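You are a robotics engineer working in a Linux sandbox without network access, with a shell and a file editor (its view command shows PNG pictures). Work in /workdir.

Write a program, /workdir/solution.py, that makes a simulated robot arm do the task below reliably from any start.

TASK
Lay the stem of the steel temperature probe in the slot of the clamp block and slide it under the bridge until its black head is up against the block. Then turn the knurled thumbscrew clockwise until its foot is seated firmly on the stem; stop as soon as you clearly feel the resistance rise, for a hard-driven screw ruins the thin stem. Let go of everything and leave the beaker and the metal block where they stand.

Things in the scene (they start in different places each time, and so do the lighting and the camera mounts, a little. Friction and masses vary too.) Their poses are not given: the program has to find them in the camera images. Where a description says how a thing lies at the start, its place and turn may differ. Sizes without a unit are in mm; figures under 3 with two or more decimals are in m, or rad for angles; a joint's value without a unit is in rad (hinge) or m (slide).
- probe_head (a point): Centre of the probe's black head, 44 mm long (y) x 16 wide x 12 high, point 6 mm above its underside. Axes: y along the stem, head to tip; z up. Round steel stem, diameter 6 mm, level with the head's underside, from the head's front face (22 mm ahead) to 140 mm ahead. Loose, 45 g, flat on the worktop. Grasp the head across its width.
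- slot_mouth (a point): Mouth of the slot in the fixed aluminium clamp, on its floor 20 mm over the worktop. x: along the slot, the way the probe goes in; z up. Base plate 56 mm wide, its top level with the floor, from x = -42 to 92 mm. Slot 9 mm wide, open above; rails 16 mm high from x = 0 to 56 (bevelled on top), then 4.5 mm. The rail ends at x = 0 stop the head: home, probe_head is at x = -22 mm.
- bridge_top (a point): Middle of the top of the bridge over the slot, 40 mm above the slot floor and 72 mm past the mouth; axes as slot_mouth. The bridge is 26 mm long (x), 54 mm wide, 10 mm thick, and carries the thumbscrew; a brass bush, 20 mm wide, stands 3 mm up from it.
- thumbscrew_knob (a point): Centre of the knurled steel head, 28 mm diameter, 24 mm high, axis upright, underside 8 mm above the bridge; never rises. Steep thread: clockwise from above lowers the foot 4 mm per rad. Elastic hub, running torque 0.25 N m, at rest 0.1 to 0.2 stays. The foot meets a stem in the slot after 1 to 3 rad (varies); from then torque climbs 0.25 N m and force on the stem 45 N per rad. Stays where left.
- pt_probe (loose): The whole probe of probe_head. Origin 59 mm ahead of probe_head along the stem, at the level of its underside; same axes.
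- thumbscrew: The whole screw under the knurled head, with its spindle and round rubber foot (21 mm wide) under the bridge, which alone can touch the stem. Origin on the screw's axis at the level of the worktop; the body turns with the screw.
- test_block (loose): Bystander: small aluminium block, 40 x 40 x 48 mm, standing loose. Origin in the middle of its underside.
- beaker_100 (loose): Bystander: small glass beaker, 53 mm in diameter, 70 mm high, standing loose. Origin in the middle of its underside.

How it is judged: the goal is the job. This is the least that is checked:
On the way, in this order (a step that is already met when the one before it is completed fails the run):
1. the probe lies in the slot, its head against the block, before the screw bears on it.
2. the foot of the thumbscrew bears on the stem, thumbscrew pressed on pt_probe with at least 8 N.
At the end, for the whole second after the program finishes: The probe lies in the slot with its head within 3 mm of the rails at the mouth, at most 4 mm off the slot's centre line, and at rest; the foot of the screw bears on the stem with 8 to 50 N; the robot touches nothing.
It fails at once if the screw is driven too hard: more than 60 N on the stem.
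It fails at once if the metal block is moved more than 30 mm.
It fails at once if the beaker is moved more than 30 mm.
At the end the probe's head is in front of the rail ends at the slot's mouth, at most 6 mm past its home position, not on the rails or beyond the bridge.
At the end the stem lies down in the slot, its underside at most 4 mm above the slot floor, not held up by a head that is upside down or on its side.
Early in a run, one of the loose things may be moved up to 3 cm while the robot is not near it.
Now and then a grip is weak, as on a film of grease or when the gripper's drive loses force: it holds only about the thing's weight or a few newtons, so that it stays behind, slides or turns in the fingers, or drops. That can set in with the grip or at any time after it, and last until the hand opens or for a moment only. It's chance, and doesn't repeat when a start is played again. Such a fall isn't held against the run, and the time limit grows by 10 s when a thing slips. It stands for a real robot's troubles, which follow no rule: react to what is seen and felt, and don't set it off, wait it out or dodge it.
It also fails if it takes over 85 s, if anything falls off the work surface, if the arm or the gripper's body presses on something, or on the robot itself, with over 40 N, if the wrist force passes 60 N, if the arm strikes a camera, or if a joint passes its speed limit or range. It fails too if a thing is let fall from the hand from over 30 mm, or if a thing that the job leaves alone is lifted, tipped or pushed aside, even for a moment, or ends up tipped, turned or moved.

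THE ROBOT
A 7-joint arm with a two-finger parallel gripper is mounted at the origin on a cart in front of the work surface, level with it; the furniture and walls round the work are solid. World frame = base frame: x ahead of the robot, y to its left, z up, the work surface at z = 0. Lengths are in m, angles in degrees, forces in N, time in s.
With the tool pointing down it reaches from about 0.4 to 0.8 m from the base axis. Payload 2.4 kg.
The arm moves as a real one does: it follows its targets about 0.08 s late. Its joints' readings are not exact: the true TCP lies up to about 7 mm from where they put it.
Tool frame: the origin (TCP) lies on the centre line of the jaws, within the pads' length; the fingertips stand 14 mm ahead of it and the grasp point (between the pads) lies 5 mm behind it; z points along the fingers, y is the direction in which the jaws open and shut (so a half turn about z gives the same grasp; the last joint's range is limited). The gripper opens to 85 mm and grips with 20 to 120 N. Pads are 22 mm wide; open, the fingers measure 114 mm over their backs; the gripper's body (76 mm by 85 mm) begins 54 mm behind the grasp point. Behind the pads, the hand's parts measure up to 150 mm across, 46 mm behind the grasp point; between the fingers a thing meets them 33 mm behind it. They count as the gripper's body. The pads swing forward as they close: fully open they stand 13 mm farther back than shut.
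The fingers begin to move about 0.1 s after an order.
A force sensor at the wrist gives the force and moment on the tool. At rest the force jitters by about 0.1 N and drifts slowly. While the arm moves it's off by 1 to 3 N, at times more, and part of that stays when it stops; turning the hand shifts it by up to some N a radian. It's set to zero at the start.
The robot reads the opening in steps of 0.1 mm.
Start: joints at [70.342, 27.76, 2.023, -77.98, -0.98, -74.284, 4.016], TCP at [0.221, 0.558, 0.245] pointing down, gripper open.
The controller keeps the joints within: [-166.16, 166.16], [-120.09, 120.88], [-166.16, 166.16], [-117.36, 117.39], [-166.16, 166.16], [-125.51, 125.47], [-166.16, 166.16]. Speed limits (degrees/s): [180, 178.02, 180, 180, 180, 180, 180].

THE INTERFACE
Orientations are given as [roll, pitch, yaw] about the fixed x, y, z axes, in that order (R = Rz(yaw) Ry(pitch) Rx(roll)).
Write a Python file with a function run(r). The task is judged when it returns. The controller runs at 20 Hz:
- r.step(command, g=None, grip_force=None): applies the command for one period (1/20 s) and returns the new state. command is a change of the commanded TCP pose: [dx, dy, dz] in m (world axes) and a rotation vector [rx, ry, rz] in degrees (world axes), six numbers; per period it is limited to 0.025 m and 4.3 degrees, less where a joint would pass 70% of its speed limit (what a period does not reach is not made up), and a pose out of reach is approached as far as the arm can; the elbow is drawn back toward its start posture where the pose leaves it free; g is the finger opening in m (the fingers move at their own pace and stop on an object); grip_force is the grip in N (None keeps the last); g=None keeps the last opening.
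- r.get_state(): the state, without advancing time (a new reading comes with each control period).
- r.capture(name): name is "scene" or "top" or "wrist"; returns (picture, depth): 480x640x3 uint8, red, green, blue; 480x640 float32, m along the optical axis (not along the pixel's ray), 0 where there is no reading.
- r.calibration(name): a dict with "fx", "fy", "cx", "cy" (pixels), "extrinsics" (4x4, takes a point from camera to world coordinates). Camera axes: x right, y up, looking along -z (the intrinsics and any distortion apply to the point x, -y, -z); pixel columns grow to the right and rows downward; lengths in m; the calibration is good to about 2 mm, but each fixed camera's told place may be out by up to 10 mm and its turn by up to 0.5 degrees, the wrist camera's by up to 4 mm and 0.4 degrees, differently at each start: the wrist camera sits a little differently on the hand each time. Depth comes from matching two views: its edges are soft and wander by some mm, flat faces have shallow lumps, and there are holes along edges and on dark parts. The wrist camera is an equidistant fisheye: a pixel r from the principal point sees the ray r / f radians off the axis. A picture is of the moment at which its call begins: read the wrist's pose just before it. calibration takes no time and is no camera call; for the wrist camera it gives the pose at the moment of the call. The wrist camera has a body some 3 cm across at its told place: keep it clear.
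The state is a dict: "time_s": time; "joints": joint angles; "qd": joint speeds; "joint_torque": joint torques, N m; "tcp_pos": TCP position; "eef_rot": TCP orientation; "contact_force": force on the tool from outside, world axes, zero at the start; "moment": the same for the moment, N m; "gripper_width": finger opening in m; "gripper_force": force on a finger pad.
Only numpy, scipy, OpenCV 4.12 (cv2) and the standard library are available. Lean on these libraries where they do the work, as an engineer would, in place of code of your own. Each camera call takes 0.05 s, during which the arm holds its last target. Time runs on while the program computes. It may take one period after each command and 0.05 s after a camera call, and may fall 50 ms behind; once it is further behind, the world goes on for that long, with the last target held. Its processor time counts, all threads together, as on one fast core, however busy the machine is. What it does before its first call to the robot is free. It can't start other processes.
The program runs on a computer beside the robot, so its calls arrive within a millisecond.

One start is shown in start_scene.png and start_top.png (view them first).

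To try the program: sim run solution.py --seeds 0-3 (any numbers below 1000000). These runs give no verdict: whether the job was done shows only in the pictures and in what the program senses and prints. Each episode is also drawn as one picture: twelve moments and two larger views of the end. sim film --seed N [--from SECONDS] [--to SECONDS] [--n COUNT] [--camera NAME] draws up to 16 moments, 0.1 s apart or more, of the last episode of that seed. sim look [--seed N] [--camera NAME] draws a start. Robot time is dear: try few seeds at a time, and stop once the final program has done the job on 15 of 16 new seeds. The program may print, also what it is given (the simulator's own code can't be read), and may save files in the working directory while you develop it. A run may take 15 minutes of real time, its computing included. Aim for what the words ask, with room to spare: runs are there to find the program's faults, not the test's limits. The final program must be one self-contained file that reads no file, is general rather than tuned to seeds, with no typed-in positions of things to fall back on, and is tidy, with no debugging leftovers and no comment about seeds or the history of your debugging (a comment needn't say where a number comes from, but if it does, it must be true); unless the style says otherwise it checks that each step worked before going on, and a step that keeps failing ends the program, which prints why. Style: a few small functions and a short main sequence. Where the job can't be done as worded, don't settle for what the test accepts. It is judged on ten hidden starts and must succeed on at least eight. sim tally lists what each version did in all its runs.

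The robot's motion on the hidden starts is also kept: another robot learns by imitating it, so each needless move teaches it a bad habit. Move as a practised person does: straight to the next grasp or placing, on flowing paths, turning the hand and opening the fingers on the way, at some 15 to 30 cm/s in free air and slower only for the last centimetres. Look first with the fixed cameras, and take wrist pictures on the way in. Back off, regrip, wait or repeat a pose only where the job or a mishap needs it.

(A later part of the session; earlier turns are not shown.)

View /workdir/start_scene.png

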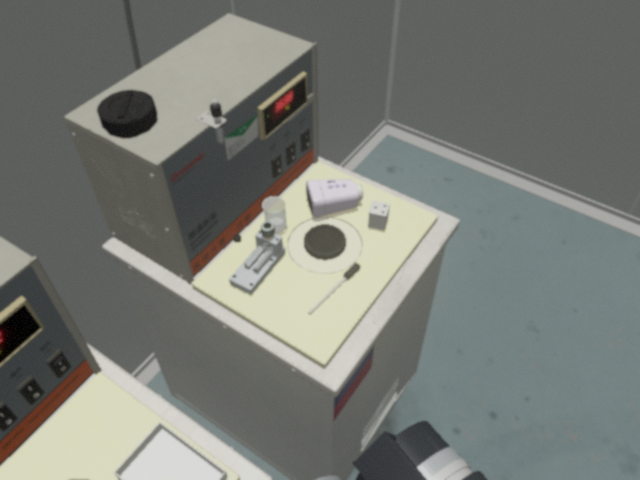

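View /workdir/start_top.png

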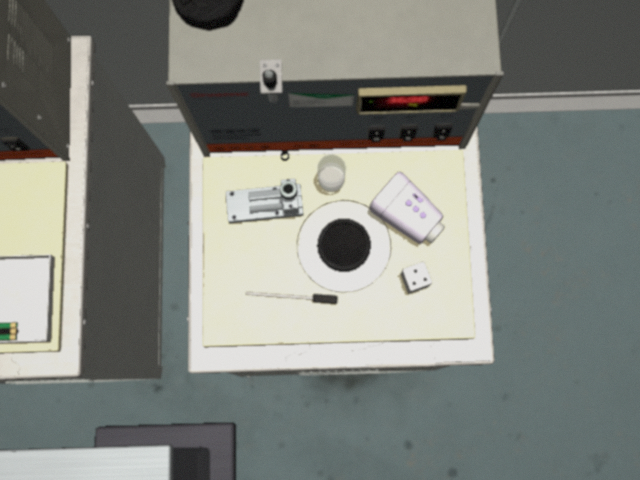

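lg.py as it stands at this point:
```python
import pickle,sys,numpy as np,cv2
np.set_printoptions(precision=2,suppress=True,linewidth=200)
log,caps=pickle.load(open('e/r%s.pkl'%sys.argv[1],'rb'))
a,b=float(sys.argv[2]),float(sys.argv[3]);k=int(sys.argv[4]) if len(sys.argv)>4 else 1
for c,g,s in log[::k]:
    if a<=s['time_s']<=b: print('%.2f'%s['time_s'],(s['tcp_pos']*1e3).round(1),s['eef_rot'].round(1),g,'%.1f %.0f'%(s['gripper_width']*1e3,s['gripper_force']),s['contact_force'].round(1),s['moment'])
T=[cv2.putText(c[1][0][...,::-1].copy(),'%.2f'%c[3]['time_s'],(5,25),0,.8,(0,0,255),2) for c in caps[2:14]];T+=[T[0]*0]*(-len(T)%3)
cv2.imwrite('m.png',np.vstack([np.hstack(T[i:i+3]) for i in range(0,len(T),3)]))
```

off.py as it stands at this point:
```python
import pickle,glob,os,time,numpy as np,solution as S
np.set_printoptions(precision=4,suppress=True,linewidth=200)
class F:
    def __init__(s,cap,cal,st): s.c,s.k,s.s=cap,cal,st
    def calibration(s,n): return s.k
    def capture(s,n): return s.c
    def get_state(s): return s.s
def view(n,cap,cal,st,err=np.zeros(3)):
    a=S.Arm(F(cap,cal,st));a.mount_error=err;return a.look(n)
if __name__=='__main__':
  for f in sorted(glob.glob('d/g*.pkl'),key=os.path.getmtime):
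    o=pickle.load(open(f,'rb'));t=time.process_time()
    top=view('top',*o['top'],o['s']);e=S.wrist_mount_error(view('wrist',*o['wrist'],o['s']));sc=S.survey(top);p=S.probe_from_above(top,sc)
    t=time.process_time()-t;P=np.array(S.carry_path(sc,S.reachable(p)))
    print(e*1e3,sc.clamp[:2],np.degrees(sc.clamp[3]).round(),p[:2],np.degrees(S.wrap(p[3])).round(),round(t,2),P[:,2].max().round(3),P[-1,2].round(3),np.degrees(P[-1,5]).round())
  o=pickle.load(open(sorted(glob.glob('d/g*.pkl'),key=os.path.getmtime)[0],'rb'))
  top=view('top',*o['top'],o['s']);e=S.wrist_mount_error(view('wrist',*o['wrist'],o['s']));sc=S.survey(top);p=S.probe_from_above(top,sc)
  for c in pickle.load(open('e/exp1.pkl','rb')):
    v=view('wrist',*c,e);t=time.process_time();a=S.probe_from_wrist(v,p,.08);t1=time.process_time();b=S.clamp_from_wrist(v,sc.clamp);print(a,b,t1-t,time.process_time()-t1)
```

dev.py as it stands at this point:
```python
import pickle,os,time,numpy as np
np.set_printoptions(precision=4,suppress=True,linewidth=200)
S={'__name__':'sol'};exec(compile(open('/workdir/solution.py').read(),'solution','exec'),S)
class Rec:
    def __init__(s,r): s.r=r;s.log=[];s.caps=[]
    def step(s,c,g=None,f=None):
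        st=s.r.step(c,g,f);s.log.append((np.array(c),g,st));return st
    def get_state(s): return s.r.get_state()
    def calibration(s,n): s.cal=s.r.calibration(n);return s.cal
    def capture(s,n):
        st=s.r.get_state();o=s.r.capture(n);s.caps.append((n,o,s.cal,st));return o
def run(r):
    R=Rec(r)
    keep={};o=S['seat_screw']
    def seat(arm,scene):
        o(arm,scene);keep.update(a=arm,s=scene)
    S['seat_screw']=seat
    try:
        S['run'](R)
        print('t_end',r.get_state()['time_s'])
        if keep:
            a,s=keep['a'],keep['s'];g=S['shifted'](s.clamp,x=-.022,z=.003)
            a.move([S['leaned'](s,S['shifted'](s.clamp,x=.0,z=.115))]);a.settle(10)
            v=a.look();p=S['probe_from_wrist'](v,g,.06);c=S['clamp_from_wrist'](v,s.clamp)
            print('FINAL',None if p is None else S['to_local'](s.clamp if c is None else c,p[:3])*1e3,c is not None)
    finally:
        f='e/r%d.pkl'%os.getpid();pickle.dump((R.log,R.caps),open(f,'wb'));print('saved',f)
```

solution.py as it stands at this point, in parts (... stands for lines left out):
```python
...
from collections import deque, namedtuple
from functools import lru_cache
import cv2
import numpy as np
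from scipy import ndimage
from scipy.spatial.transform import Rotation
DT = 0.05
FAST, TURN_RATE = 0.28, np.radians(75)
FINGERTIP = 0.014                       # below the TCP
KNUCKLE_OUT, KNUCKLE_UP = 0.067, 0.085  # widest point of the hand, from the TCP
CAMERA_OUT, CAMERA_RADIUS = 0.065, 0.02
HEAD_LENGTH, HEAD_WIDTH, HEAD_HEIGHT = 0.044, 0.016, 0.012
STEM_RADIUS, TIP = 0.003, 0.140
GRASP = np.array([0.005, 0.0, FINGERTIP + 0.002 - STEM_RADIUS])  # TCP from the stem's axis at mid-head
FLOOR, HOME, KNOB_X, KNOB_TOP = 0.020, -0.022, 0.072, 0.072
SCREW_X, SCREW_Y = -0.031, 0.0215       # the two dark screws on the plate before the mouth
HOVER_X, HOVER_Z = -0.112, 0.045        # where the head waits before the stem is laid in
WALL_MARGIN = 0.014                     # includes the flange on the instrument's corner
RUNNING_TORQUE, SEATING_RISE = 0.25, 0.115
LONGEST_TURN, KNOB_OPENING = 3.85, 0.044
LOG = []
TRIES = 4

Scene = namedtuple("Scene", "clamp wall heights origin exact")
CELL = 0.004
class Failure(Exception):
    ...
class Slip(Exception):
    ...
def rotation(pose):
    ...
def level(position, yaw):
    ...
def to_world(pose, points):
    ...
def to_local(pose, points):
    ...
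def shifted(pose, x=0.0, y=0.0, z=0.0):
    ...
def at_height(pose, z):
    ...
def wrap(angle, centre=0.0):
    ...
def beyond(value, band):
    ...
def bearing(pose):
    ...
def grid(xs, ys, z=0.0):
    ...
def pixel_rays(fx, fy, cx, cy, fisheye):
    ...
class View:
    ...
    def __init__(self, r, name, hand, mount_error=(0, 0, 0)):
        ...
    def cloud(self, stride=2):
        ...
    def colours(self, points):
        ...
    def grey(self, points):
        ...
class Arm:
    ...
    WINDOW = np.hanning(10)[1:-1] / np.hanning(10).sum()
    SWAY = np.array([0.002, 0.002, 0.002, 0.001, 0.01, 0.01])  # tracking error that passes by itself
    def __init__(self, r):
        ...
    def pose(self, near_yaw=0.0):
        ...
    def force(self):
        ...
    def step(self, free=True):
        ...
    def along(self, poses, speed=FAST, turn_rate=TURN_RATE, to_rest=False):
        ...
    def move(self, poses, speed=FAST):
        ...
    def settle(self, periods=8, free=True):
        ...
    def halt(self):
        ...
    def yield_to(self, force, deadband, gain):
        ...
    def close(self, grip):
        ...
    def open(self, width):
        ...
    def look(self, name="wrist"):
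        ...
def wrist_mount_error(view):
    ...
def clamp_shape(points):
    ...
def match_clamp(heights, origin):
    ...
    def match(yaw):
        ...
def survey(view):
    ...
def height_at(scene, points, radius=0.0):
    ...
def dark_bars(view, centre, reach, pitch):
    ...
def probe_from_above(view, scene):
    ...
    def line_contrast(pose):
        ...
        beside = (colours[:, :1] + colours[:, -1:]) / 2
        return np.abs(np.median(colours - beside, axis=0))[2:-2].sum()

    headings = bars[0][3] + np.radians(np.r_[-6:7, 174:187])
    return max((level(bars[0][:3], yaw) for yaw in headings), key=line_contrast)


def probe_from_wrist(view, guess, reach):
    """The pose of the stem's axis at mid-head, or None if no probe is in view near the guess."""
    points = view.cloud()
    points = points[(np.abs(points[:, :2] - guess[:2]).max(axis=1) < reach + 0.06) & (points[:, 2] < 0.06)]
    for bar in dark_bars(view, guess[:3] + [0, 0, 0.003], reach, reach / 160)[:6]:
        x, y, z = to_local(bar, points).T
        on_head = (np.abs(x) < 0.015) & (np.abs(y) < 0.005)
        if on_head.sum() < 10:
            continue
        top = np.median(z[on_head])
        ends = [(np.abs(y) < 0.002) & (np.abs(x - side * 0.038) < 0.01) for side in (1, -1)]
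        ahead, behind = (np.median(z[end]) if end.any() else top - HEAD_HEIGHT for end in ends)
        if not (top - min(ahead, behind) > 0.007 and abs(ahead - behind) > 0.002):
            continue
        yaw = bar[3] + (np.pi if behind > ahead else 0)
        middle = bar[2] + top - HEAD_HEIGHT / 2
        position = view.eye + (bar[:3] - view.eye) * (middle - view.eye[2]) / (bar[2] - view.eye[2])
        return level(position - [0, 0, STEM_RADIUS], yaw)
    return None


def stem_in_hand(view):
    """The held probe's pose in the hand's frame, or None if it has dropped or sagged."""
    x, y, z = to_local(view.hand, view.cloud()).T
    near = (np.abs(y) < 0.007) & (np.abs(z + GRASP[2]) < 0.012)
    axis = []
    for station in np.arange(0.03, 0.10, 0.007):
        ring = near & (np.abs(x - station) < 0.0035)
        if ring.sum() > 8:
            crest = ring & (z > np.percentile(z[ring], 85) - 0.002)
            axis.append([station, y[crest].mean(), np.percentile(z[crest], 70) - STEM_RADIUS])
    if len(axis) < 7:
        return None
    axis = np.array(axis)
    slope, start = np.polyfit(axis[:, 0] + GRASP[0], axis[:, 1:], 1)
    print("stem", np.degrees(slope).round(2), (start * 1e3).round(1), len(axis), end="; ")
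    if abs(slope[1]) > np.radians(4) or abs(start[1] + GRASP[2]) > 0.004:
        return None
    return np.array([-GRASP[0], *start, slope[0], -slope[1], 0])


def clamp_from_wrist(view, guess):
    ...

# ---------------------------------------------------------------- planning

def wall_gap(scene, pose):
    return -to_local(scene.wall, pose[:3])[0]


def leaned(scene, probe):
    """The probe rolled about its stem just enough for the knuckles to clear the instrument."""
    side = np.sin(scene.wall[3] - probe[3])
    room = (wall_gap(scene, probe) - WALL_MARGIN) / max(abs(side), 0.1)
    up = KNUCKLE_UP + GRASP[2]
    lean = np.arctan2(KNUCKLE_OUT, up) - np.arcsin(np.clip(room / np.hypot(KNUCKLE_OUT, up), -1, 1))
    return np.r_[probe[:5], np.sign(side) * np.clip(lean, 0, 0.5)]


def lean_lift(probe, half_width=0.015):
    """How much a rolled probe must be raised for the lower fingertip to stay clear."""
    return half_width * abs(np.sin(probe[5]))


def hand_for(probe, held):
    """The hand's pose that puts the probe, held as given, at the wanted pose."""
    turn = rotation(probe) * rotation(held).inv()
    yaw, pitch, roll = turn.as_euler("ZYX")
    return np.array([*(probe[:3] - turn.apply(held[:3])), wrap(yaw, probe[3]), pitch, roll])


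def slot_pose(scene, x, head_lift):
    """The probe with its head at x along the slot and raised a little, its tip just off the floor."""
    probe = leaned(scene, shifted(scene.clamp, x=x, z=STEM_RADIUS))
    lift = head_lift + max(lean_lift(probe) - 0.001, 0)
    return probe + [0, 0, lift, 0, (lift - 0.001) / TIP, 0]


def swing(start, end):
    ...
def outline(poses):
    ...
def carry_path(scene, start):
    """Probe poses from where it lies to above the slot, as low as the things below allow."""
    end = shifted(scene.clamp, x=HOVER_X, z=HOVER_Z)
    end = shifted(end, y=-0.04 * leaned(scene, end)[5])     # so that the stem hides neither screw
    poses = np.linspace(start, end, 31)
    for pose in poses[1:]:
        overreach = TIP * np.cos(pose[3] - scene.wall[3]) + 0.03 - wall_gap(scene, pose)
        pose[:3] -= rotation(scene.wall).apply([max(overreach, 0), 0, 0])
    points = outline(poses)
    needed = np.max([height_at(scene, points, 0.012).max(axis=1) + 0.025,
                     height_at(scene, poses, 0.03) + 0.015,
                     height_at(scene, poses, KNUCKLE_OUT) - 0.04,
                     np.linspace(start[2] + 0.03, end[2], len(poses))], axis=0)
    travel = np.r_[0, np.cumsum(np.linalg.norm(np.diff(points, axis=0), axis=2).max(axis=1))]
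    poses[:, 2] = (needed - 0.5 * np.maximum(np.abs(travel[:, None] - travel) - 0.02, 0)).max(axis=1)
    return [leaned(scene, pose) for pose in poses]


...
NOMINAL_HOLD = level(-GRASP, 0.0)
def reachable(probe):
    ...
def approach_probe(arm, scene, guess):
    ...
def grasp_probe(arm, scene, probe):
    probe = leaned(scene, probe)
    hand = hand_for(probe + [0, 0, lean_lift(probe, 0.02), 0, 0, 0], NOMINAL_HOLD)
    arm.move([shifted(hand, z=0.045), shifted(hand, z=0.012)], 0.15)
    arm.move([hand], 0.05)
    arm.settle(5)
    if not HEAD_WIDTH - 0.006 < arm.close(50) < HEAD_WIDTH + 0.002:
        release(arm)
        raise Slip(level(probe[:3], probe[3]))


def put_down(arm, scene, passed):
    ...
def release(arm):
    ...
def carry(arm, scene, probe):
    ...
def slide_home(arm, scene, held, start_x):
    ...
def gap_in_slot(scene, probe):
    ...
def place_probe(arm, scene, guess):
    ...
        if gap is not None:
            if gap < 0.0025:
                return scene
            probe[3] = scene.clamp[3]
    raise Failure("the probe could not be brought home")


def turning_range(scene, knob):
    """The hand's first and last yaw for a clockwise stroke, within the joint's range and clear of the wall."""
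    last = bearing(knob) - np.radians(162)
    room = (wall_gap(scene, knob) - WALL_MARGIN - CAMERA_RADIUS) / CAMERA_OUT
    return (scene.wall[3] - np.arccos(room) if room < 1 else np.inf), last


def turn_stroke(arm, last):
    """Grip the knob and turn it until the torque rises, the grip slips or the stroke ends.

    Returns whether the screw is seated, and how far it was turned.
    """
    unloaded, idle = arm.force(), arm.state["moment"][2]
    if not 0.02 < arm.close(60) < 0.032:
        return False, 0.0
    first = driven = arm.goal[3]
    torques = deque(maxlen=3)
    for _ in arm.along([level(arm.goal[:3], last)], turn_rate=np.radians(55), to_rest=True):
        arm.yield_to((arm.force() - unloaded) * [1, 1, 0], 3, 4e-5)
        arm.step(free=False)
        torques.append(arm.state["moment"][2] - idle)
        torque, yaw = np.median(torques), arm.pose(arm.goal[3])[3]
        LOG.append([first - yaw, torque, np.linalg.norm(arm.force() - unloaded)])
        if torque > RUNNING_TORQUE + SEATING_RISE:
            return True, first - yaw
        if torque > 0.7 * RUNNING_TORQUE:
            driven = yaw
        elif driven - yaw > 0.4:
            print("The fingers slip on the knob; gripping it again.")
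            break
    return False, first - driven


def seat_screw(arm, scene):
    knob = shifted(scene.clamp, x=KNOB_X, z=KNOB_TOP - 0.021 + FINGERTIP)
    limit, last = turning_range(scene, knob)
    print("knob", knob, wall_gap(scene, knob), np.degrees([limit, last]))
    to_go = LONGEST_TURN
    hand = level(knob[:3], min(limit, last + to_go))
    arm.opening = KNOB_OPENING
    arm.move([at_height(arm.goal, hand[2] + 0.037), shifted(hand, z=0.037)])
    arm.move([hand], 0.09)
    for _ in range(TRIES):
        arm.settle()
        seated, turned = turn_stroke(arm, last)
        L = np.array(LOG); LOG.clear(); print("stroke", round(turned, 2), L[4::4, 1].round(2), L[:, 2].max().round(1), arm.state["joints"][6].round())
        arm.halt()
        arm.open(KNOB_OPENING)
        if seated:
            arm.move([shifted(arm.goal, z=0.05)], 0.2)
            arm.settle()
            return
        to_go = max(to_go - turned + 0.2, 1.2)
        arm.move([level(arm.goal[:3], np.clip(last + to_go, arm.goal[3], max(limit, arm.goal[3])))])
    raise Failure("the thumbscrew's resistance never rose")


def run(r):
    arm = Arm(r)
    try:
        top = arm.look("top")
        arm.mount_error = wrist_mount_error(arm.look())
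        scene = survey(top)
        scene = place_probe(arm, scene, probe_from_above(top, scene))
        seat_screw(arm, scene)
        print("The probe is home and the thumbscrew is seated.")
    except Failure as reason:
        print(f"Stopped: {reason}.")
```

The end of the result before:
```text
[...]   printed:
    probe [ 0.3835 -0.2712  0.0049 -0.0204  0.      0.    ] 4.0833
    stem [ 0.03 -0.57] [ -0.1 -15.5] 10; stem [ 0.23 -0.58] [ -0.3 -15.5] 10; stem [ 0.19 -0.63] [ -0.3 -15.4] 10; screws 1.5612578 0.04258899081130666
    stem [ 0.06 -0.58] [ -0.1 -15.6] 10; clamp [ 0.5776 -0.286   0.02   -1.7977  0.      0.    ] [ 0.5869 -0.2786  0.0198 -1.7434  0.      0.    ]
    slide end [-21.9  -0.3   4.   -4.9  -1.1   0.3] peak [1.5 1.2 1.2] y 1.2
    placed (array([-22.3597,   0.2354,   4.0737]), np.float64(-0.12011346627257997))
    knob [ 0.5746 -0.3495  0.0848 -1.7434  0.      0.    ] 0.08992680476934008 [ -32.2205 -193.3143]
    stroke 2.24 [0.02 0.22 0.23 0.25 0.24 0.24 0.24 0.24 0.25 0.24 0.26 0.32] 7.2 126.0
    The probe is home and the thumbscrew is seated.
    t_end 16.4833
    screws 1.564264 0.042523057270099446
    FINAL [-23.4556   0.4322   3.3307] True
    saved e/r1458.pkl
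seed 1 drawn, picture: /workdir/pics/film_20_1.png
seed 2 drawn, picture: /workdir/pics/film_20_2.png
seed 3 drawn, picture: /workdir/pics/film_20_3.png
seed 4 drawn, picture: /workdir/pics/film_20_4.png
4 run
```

```bash
cd /workdir; python3 lg.py 1459 3.5 10 4; cp m.png m2.png; ls e; cat > v7.py <<'E'
from off import *
import cv2
T=[]
for f in sorted(glob.glob('d/g*.pkl'),key=os.path.getmtime)[:3]:
    o=pickle.load(open(f,'rb'))
    T.append(cv2.resize(o['scene'][0][0][80:270,150:330,::-1],None,fx=3.5,fy=3.5,interpolation=cv2.INTER_CUBIC))
    for n in ('scene','top'):
        p=view(n,*o[n],o['s']).cloud(1)
        w=np.median(p[(abs(p[:,1]+.28)<.03)&(abs(p[:,2]-.2)<.05)&(p[:,0]>.6),0])
        q=p[(abs(p[:,1]+.35)<.04)&(p[:,0]>.6)&(p[:,0]<w-.008)]
        print(n,w.round(3),[(round(z,2),(np.percentile(q[abs(q[:,2]-z)<.01,0],3)-w).round(3).item(),np.median(q[abs(q[:,2]-z)<.01,1]).round(3).item()) for z in np.arange(.12,.4,.02).tolist() if (abs(q[:,2]-z)<.01).sum()>3])
cv2.imwrite('m.png',np.hstack(T))
E
python3 v7.py; sim film --seed 2 --from 12.6 --to 13.5 --n 4 --camera top
```

View /workdir/pics/film_20_2.png

View /workdir/m.png

View /workdir/m2.png

```text
3.67 [ 540.7 -184.7  182.3] [-179.9   -0.1 -130.8] 0.034 34.0 0 [-1.2  2.1 -0.9] [ 0.03  0.   -0.06]
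3.88 [ 519.  -234.6  169.5] [-179.9   -0.1 -143.3] 0.034 34.0 0 [-1.   2.3 -1. ] [ 0.01 -0.01 -0.04]
4.08 [ 492.9 -281.9  155.2] [-179.9   -0.1 -155.7] 0.034 34.0 0 [-0.6  2.4  0. ] [ 0.02  0.   -0.04]
4.28 [ 467.4 -320.9  138.2] [-179.8   -0.1 -165.8] 0.034 34.0 0 [-0.3  1.   0.3] [-0.07  0.04 -0.03]
4.53 [ 464.6 -325.4  113. ] [-179.9    0.  -167.2] 0.034 34.0 0 [0.8 2.1 0.5] [ 0.01 -0.02 -0.03]
4.72 [ 465.6 -324.2   97.4] [ 179.8   -0.3 -159.3] 0.034 34.0 0 [-0.3  1.9 -0.1] [ 0.01  0.01 -0.04]
4.92 [ 469.8 -325.7   97.5] [ 179.9   -0.1 -145. ] 0.034 34.0 0 [-0.9  2.1 -0.4] [ 0.01 -0.01 -0.01]
5.12 [ 473.4 -327.    98. ] [ 179.9   -0.1 -130.3] 0.034 34.0 0 [-0.8  1.6  0.2] [ 0.03  0.   -0.03]
5.33 [ 477.1 -328.2   98.6] [ 179.9   -0.  -115.6] 0.034 34.0 0 [-1.9  1.7  0.3] [ 0.03 -0.01 -0.04]
5.53 [ 481.  -329.6   99.6] [ 180.    -0.  -100.8] 0.034 34.0 0 [-1.1  1.6  0.4] [ 0.01  0.01 -0.03]
5.72 [ 485.  -331.   101.3] [-180.    -0.1  -86.1] 0.034 34.0 0 [-1.8  1.7 -0.4] [ 0.01  0.02 -0.03]
5.92 [ 488.6 -332.2  103.7] [-180.    -0.1  -71.4] 0.034 34.0 0 [-2.2  1.5 -0.7] [ 0.02  0.01 -0.04]
6.12 [ 492.1 -333.2  106.7] [-179.9   -0.   -56.6] 0.034 34.0 0 [-1.6  1.3 -0.1] [ 0.   -0.   -0.03]
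6.33 [ 494.8 -333.7  110.1] [-180.     0.1  -41.9] 0.034 34.0 0 [-2.1  0.5 -0.7] [ 0.02 -0.   -0.01]
6.53 [ 498.5 -334.9  115.5] [-179.9    0.1  -27.2] 0.034 34.0 0 [-1.4  0.1 -0. ] [ 0.01  0.01 -0.02]
6.72 [ 502.3 -336.   122. ] [-179.9    0.   -12.4] 0.034 34.0 0 [-1.7 -0.6  0.3] [-0.    0.02 -0.  ]
6.92 [ 506.1 -337.2  129.8] [-179.8   -0.     2.2] 0.034 34.0 0 [-2.   0.3 -0. ] [-0.01 -0.    0.01]
7.12 [ 509.8 -338.6  129.7] [-180.    -0.3   11.7] 0.034 34.0 0 [-1.3  0.4  1.5] [-0.03 -0.01  0.01]
7.38 [ 508.8 -340.2  107.1] [180.   -0.1  11.4] 0.034 34.0 0 [-1.5 -0.4 -0.2] [-0.01 -0.   -0.02]
7.58 [ 505.9 -339.1   96.5] [-179.8    0.2    1. ] 0.034 34.0 0 [-1.5 -0.1 -0.2] [0.02 0.01 0.02]
7.78 [ 505.4 -339.7   97.6] [-180.     0.1  -13.8] 0.034 34.0 0 [-1.4 -0.2  0.5] [ 0.01  0.01 -0.01]
7.97 [ 504.5 -339.9   97.9] [180.    0.1 -28.8] 0.034 34.0 0 [-1.4  0.7  0.4] [-0.    0.01  0.01]
8.18 [ 503.8 -340.4   98.7] [179.9  -0.  -43.8] 0.034 34.0 0 [-1.7  0.6  0.1] [ 0.01  0.02 -0.01]
8.38 [ 502.6 -340.6   99.9] [179.9  -0.  -58.7] 0.034 34.0 0 [-1.7  0.9  0.8] [ 0.01  0.02 -0.03]
8.57 [ 501.5 -340.9  101.9] [179.9  -0.1 -73.7] 0.034 34.0 0 [-1.2  1.4 -0.4] [ 0.02  0.01 -0.03]
8.78 [ 500.4 -341.1  104.6] [179.9  -0.1 -88.7] 0.034 34.0 0 [-1.3  1.3 -0.2] [ 0.03  0.01 -0.03]
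8.97 [ 499.3 -341.3  108.3] [ 179.9   -0.1 -103.7] 0.034 34.0 0 [-1.7  1.3 -0.3] [ 0.01  0.02 -0.03]
9.18 [ 498.2 -341.6  113.1] [ 179.9   -0.2 -118.7] 0.034 34.0 0 [-0.9  2.1 -0.1] [ 0.02 -0.01 -0.03]
9.38 [ 497.1 -341.8  119.1] [ 179.9   -0.2 -133.6] 0.034 34.0 0 [-1.3  1.4 -0.2] [ 0.01 -0.03 -0.04]
9.57 [ 496.  -342.   126.4] [ 179.9   -0.2 -148.6] 0.034 34.0 0 [-0.5  2.8  0.6] [ 0.01 -0.01 -0.03]
9.78 [ 495.3 -342.7  132.7] [-179.9   -0.2 -162.2] 0.034 34.0 0 [-0.3  1.5  1. ] [-0.02 -0.03 -0.03]
exp1.pkl
r1332.pkl
r1385.pkl
r1458.pkl
r1459.pkl
r1460.pkl
r1464.pkl
scene 0.657 [(0.12, -0.012, -0.387), (0.14, -0.011, -0.383), (0.16, -0.012, -0.379), (0.18, -0.011, -0.368), (0.2, -0.01, -0.353), (0.22, -0.009, -0.35), (0.28, -0.015, -0.369), (0.3, -0.018, -0.365), (0.32, -0.02, -0.363), (0.34, -0.021, -0.366), (0.36, -0.024, -0.366)]
top 0.669 [(0.28, -0.012, -0.366), (0.3, -0.013, -0.366), (0.32, -0.016, -0.364), (0.34, -0.017, -0.362), (0.36, -0.019, -0.361), (0.38, -0.016, -0.361)]
scene 0.666 [(0.22, -0.01, -0.339), (0.24, -0.011, -0.338), (0.26, -0.011, -0.344), (0.28, -0.018, -0.353), (0.3, -0.021, -0.354), (0.32, -0.023, -0.354), (0.34, -0.024, -0.355), (0.36, -0.029, -0.354), (0.38, -0.026, -0.356)]
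top 0.667 [(0.26, -0.01, -0.368), (0.28, -0.014, -0.363), (0.3, -0.018, -0.363), (0.32, -0.021, -0.368), (0.34, -0.023, -0.371), (0.36, -0.024, -0.371), (0.38, -0.019, -0.371)]
scene 0.663 [(0.26, -0.015, -0.365), (0.28, -0.019, -0.355), (0.3, -0.02, -0.354), (0.32, -0.019, -0.353), (0.34, -0.022, -0.353), (0.36, -0.022, -0.355)]
top 0.672 [(0.26, -0.01, -0.357), (0.28, -0.014, -0.358), (0.3, -0.017, -0.358), (0.32, -0.02, -0.361), (0.34, -0.021, -0.364), (0.36, -0.022, -0.361), (0.38, -0.022, -0.362)]
picture: /workdir/pics/part_2_2.png
```

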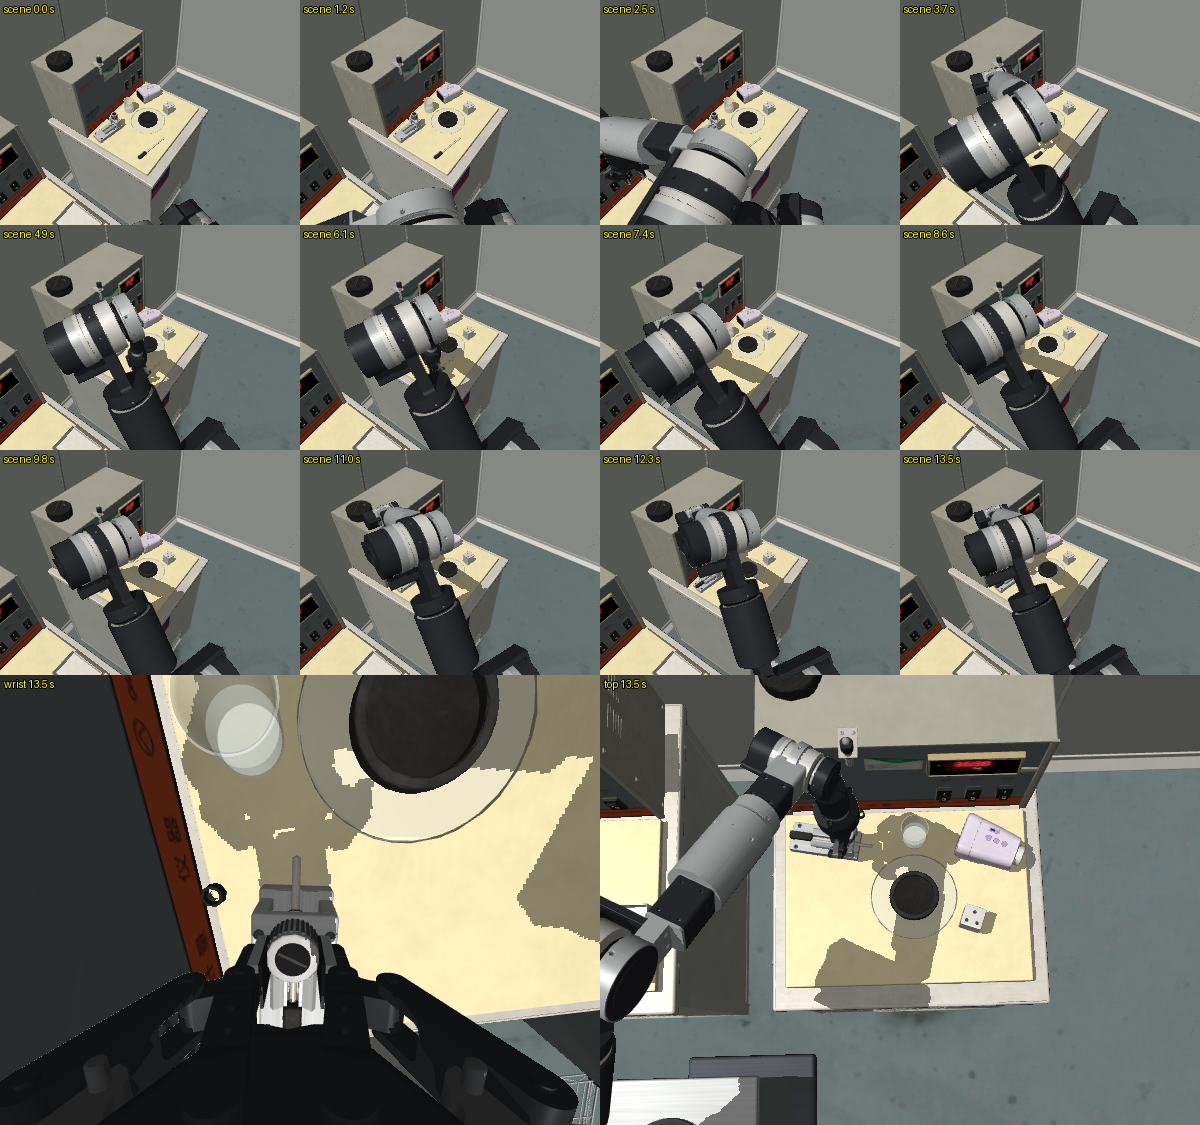

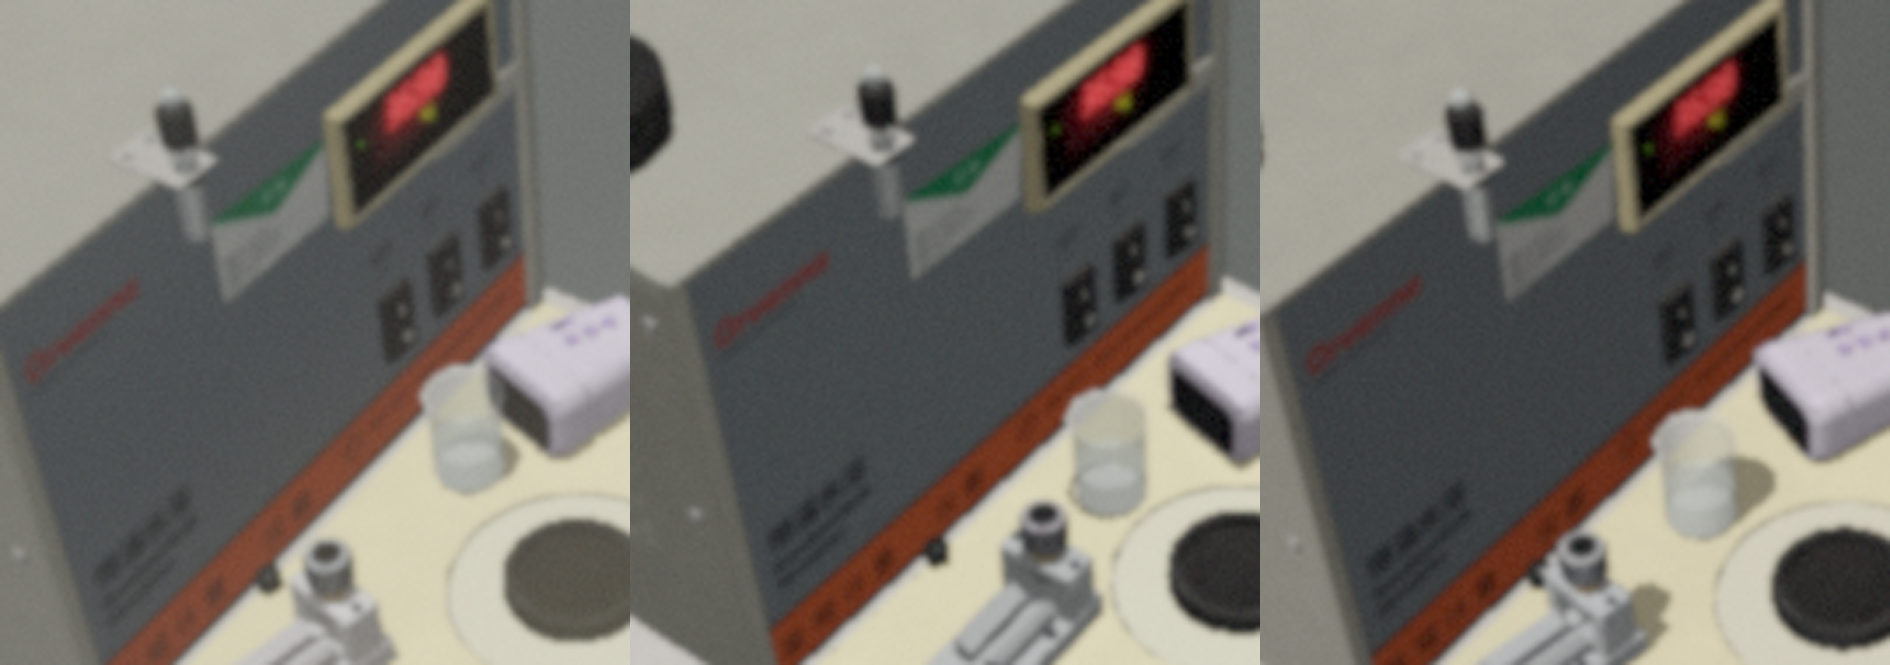

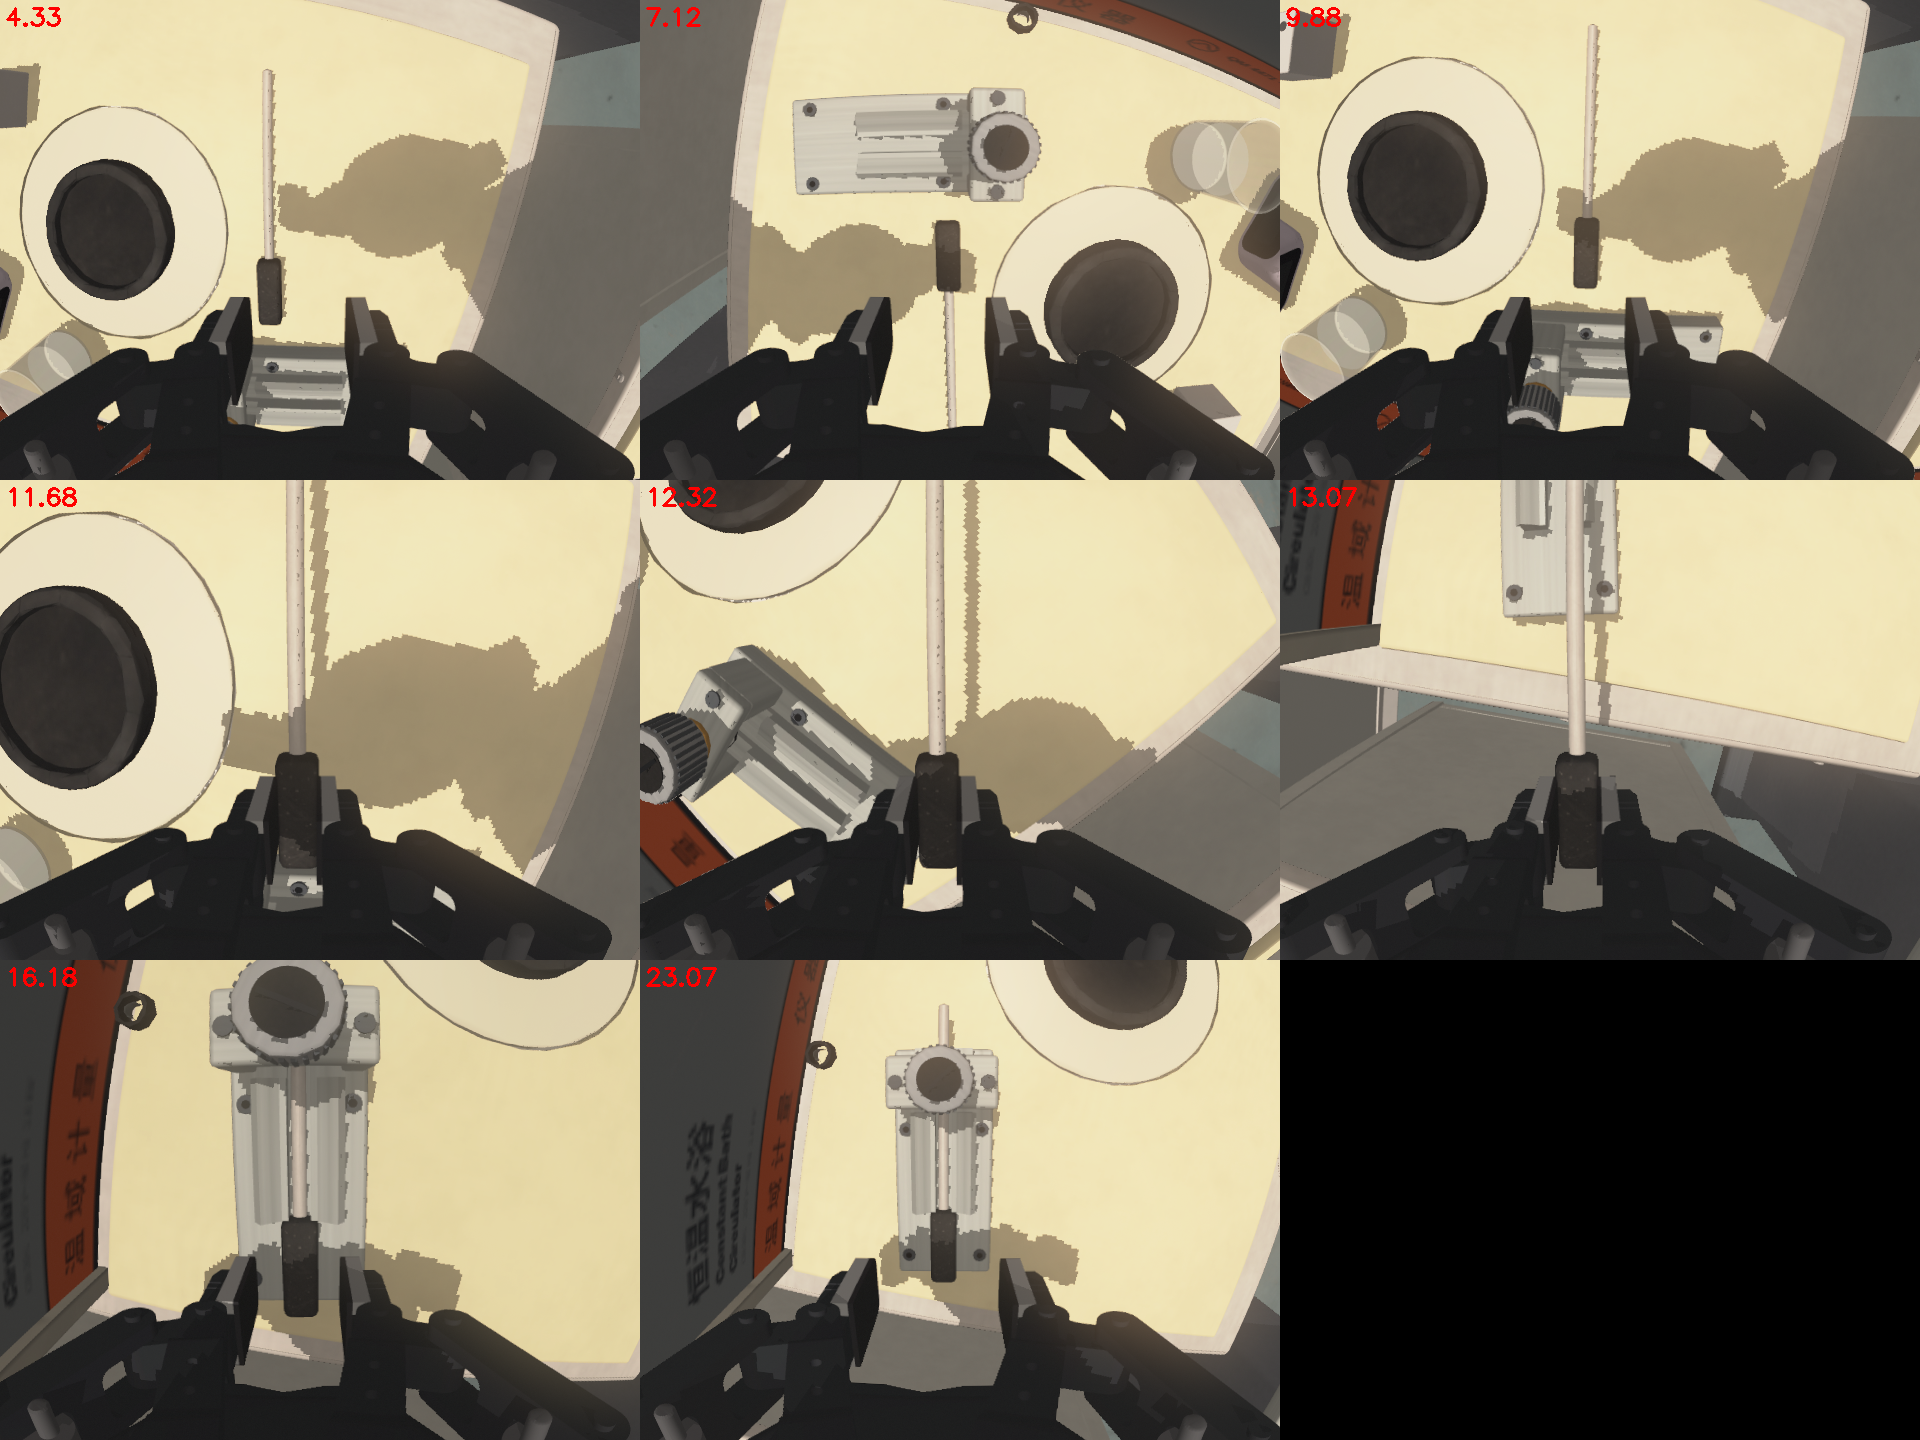

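```bash
cd /workdir; cat > ed.py <<'E'
s=open('solution.py').read()
def rep(a,b):
    global s
    assert s.count(a)==1,a
    s=s.replace(a,b)
def between(a,b,new):
    global s
    i=s.index(a);j=s.index(b,i);s=s[:i]+new+s[j:]
def save(): open('solution.py','w').write(s)
E
python3 - <<'E'
from ed import *
rep("WALL_MARGIN = 0.014                     # includes the flange on the instrument's corner","WALL_MARGIN = 0.023                     # covers the instrument's flanges and its glass gauge tube")
between("def probe_from_wrist","def stem_in_hand",'''def ridge(x, y, z):
    """How far a strip along x, just ahead of the head, stands above the ground on both sides."""
    ahead = (x > 0.028) & (x < 0.055)
    strips = [z[ahead & (np.abs(y - offset) < 0.002)] for offset in (0, -0.008, 0.008)]
    if min(map(len, strips)) < 5:
        return 0.0
    middle, right, left = map(np.median, strips)
    return middle - max(right, left)


def probe_from_wrist(view, guess, reach):
    """The pose of the stem's axis at mid-head, or None if no probe is in view near the guess."""
    points = view.cloud()
    points = points[(np.abs(points[:, :2] - guess[:2]).max(axis=1) < reach + 0.06) & (points[:, 2] < 0.06)]
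    for bar in dark_bars(view, guess[:3] + [0, 0, 0.005], reach, reach / 160)[:6]:
        bar[3] = wrap(2 * bar[3], 2 * guess[3]) / 2
        x, y, z = to_local(bar, points).T
        on_head = (np.abs(x) < 0.015) & (np.abs(y) < 0.005)
        beside = (np.abs(x) < 0.015) & (np.abs(np.abs(y) - 0.015) < 0.003)
        if min(on_head.sum(), beside.sum()) < 10:
            continue
        top = bar[2] + np.median(z[on_head])
        if top - bar[2] - np.percentile(z[beside], 25) < HEAD_HEIGHT / 2:
            continue
        turned_round = ridge(-x, y, z) > max(ridge(x, y, z), 0) + 0.002
        position = view.eye + (bar[:3] - view.eye) * (top - 0.0035 - view.eye[2]) / (bar[2] - view.eye[2])
        return level([*position[:2], top - HEAD_HEIGHT + STEM_RADIUS], bar[3] + np.pi * turned_round)
    return None


''')
between("def leaned","def hand_for",'''def lean_for(room):
    """The roll that brings a knuckle within the given room beside the TCP."""
    reach = np.hypot(KNUCKLE_OUT, KNUCKLE_UP)
    return np.clip(np.arctan2(KNUCKLE_OUT, KNUCKLE_UP) - np.arcsin(np.clip(room / reach, -1, 1)), 0, 0.5)


def leaned(scene, probe):
    """The probe rolled about its stem just enough for the knuckles to clear the instrument."""
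    side = np.sin(scene.wall[3] - probe[3])
    room = (wall_gap(scene, probe) - WALL_MARGIN) / max(abs(side), 0.1)
    return np.r_[probe[:5], np.sign(side) * lean_for(room) * KNUCKLE_UP / (KNUCKLE_UP + GRASP[2])]


def lean_from_neighbours(scene, probe):
    """The roll that keeps the hand off anything tall beside the lying probe's head."""
    beside = grid(np.linspace(-0.02, 0.03, 11), np.linspace(-0.08, 0.08, 40))
    y, heights = beside[..., 1], height_at(scene, to_world(probe, beside)) - probe[2]
    half_width = np.interp(heights, [0.035, 0.055, 0.095], [0.035, 0.055, KNUCKLE_OUT]) + 0.006
    lean = np.where(heights > 0.035, np.maximum(half_width - np.abs(y), 0) / np.maximum(heights, 0.035), 0)
    return np.clip(lean[y > 0].max() - lean[y < 0].max(), -0.22, 0.22)


''')
rep("max(lean_lift(probe) - 0.001, 0)","max(0.015 * abs(probe[5]) - 0.001, 0)   # a roll lowers one fingertip")
rep("+ 0.03 - wall_gap(scene, pose)","+ WALL_MARGIN + 0.012 - wall_gap(scene, pose)")
rep("""    probe = leaned(scene, probe)
    hand = hand_for(probe + [0, 0, lean_lift(probe, 0.02), 0, 0, 0], NOMINAL_HOLD)
""","""    roll = leaned(scene, probe)[5] or lean_from_neighbours(scene, probe)
    print("grasp roll", np.degrees(roll))
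    hand = hand_for(probe + [0, 0, 0.012 * abs(roll), 0, 0, roll], NOMINAL_HOLD)
""")
rep("raise Slip(level(probe[:3], probe[3]))","raise Slip(probe)")
rep("abs(start[1] + GRASP[2]) > 0.004","abs(start[1] + GRASP[2] + 0.002) > 0.004")
between("def turning_range","def turn_stroke",'''def turning_room(scene, knob):
    """The hand's lean on the knob and its yaw limits, within the last joint's range and clear of the wall."""
    room = wall_gap(scene, knob) - WALL_MARGIN
    lean = lean_for(room)
    camera_room = (room - CAMERA_RADIUS) / CAMERA_OUT
    first = scene.wall[3] - np.arccos(camera_room) if camera_room < 1 else np.inf
    last = bearing(knob) - np.radians(162)
    if lean > 0.07:
        last = max(last, scene.wall[3] - np.pi)     # any farther and the lean is towards the wall
    return lean, first, last


def on_knob(knob, yaw, lean):
    return shifted(np.r_[knob[:3], yaw, 0, lean], z=FINGERTIP - 0.009)


def twist(arm):
    """The moment on the hand about its own axis."""
    return rotation(arm.pose()).inv().apply(arm.state["moment"])[2]


''')
rep("def turn_stroke(arm, last)","def turn_stroke(arm, stroke)")
rep("""idle = arm.force(), arm.state["moment"][2]""","idle = arm.force(), twist(arm)")
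rep("""arm.state["moment"][2] - idle""","twist(arm) - idle")
rep("arm.along([level(arm.goal[:3], last)], turn_rate","arm.along(stroke, turn_rate")
between("def seat_screw","def run(r)",'''def seat_screw(arm, scene):
    knob = shifted(scene.clamp, x=KNOB_X, z=KNOB_TOP - 0.012)
    lean, limit, last = turning_room(scene, knob)
    print("knob", knob, wall_gap(scene, knob), np.degrees([lean, limit, last]))

    def turn_to(yaw):
        return [on_knob(knob, a, lean) for a in np.linspace(arm.goal[3], yaw, 12)]

    to_go = LONGEST_TURN
    hand = on_knob(knob, min(limit, last + to_go), lean)
    above = shifted(hand, z=0.037)
    arm.opening = KNOB_OPENING
    arm.move([np.r_[arm.goal[:2], above[2], arm.goal[3:]], above])
    arm.move([hand], 0.09)
    for _ in range(TRIES + 1):
        arm.settle()
        seated, turned = turn_stroke(arm, turn_to(last))
        L = np.array(LOG); LOG.clear(); print("stroke", round(turned, 2), L[4::4, 1].round(2), L[:, 2].max().round(1), arm.state["joints"][6].round())
        arm.halt()
        arm.open(KNOB_OPENING)
        if seated:
            arm.move([shifted(arm.goal, z=0.05)], 0.2)
            arm.settle()
            return
        to_go = max(to_go - turned + 0.2, 1.2)
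        arm.move(turn_to(max(min(last + to_go, limit), arm.goal[3])))
    raise Failure("the thumbscrew's resistance never rose")


''')
save()
E
sim run dev.py --seeds 1-2
```

```text
seed 1: ran (19.12 s, 0.12 s of it while the program computed)
  peaks (forces smoothed over 0.04 s; joint_speed as a share of its limit): {'wrist_N': 6.98, 'joint_speed': 0.43}
  printed:
    probe [ 0.5027 -0.3414  0.0027 -2.9229  0.      0.    ] 4.325
    grasp roll 0.0
    stem [ 0.27 -0.35] [  0.2 -13.5] 10; stem [ 0.5  -0.14] [ -0.1 -13.8] 10; screws 1.3604863 0.04297020470021423
    stem [ 0.68 -0.45] [ -0.3 -13.4] 10; clamp [ 0.5518 -0.2767  0.02   -1.3439  0.      0.    ] [ 0.5604 -0.2813  0.0193 -1.3613  0.      0.    ]
    slide end [-22.7  -0.3   4.6  -4.8   0.2   1.2] peak [1.1 0.8 0.8] y 0.8
    placed (array([-22.5254,   0.3041,   4.0498]), np.float64(-0.18125661929823772))
    knob [ 0.5753 -0.3518  0.0793 -1.3613  0.      0.    ] 0.08951278896850243 [   0.3277  -45.1877 -193.4413]
    stroke 2.21 [0.03 0.23 0.26 0.26 0.25 0.24 0.24 0.25 0.24 0.25 0.3  0.36] 7.1 137.0
    The probe is home and the thumbscrew is seated.
    t_end 15.925
    screws 1.5017729 0.04313807265912272
    FINAL [-22.3126   0.2909   3.3717] True
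    saved e/r1591.pkl
seed 2: ran (21.42 s, 0.12 s of it while the program computed)
  peaks (forces smoothed over 0.04 s; joint_speed as a share of its limit): {'wrist_N': 11.07, 'joint_speed': 0.42}
  printed:
    probe [ 0.4012 -0.2628  0.0038 -1.7682  0.      0.    ] 4.1167
    grasp roll 0.0
    stem [ 0.27 -0.62] [ -0.7 -14.2] 10; stem [ 0.51 -0.56] [ -0.9 -14.3] 10; screws 1.6267166 0.04301395758956342
    stem [ 0.24 -0.62] [ -0.7 -14.2] 10; clamp [ 0.6074 -0.2671  0.02   -1.7279  0.      0.    ] [ 0.6012 -0.2641  0.019  -1.746   0.      0.    ]
    slide end [-21.4   0.    7.6  -4.6  -0.6   1.4] peak [1.1 1.  1.3] y 1.3
    placed (array([-22.451 ,  -0.5334,   4.0782]), np.float64(0.029850840670692665))
    knob [ 0.5887 -0.335   0.079  -1.746   0.      0.    ] 0.07544677007711839 [   9.2614  -60.6451 -180.591 ]
    stroke 2.09 [0.02 0.22 0.26 0.26 0.28 0.29 0.28 0.28 0.29 0.29 0.29 0.29] 12.2 152.0
    stroke 0.91 [0.05 0.26 0.28 0.27 0.32] 11.2 93.0
    The probe is home and the thumbscrew is seated.
    t_end 19.2167
    screws 1.3481197 0.04279936055889212
    FINAL [-22.5852  -0.4449   3.1803] True
    saved e/r1592.pkl
seed 1 drawn, picture: /workdir/pics/film_22_1.png
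seed 2 drawn, picture: /workdir/pics/film_22_2.png
2 run
```

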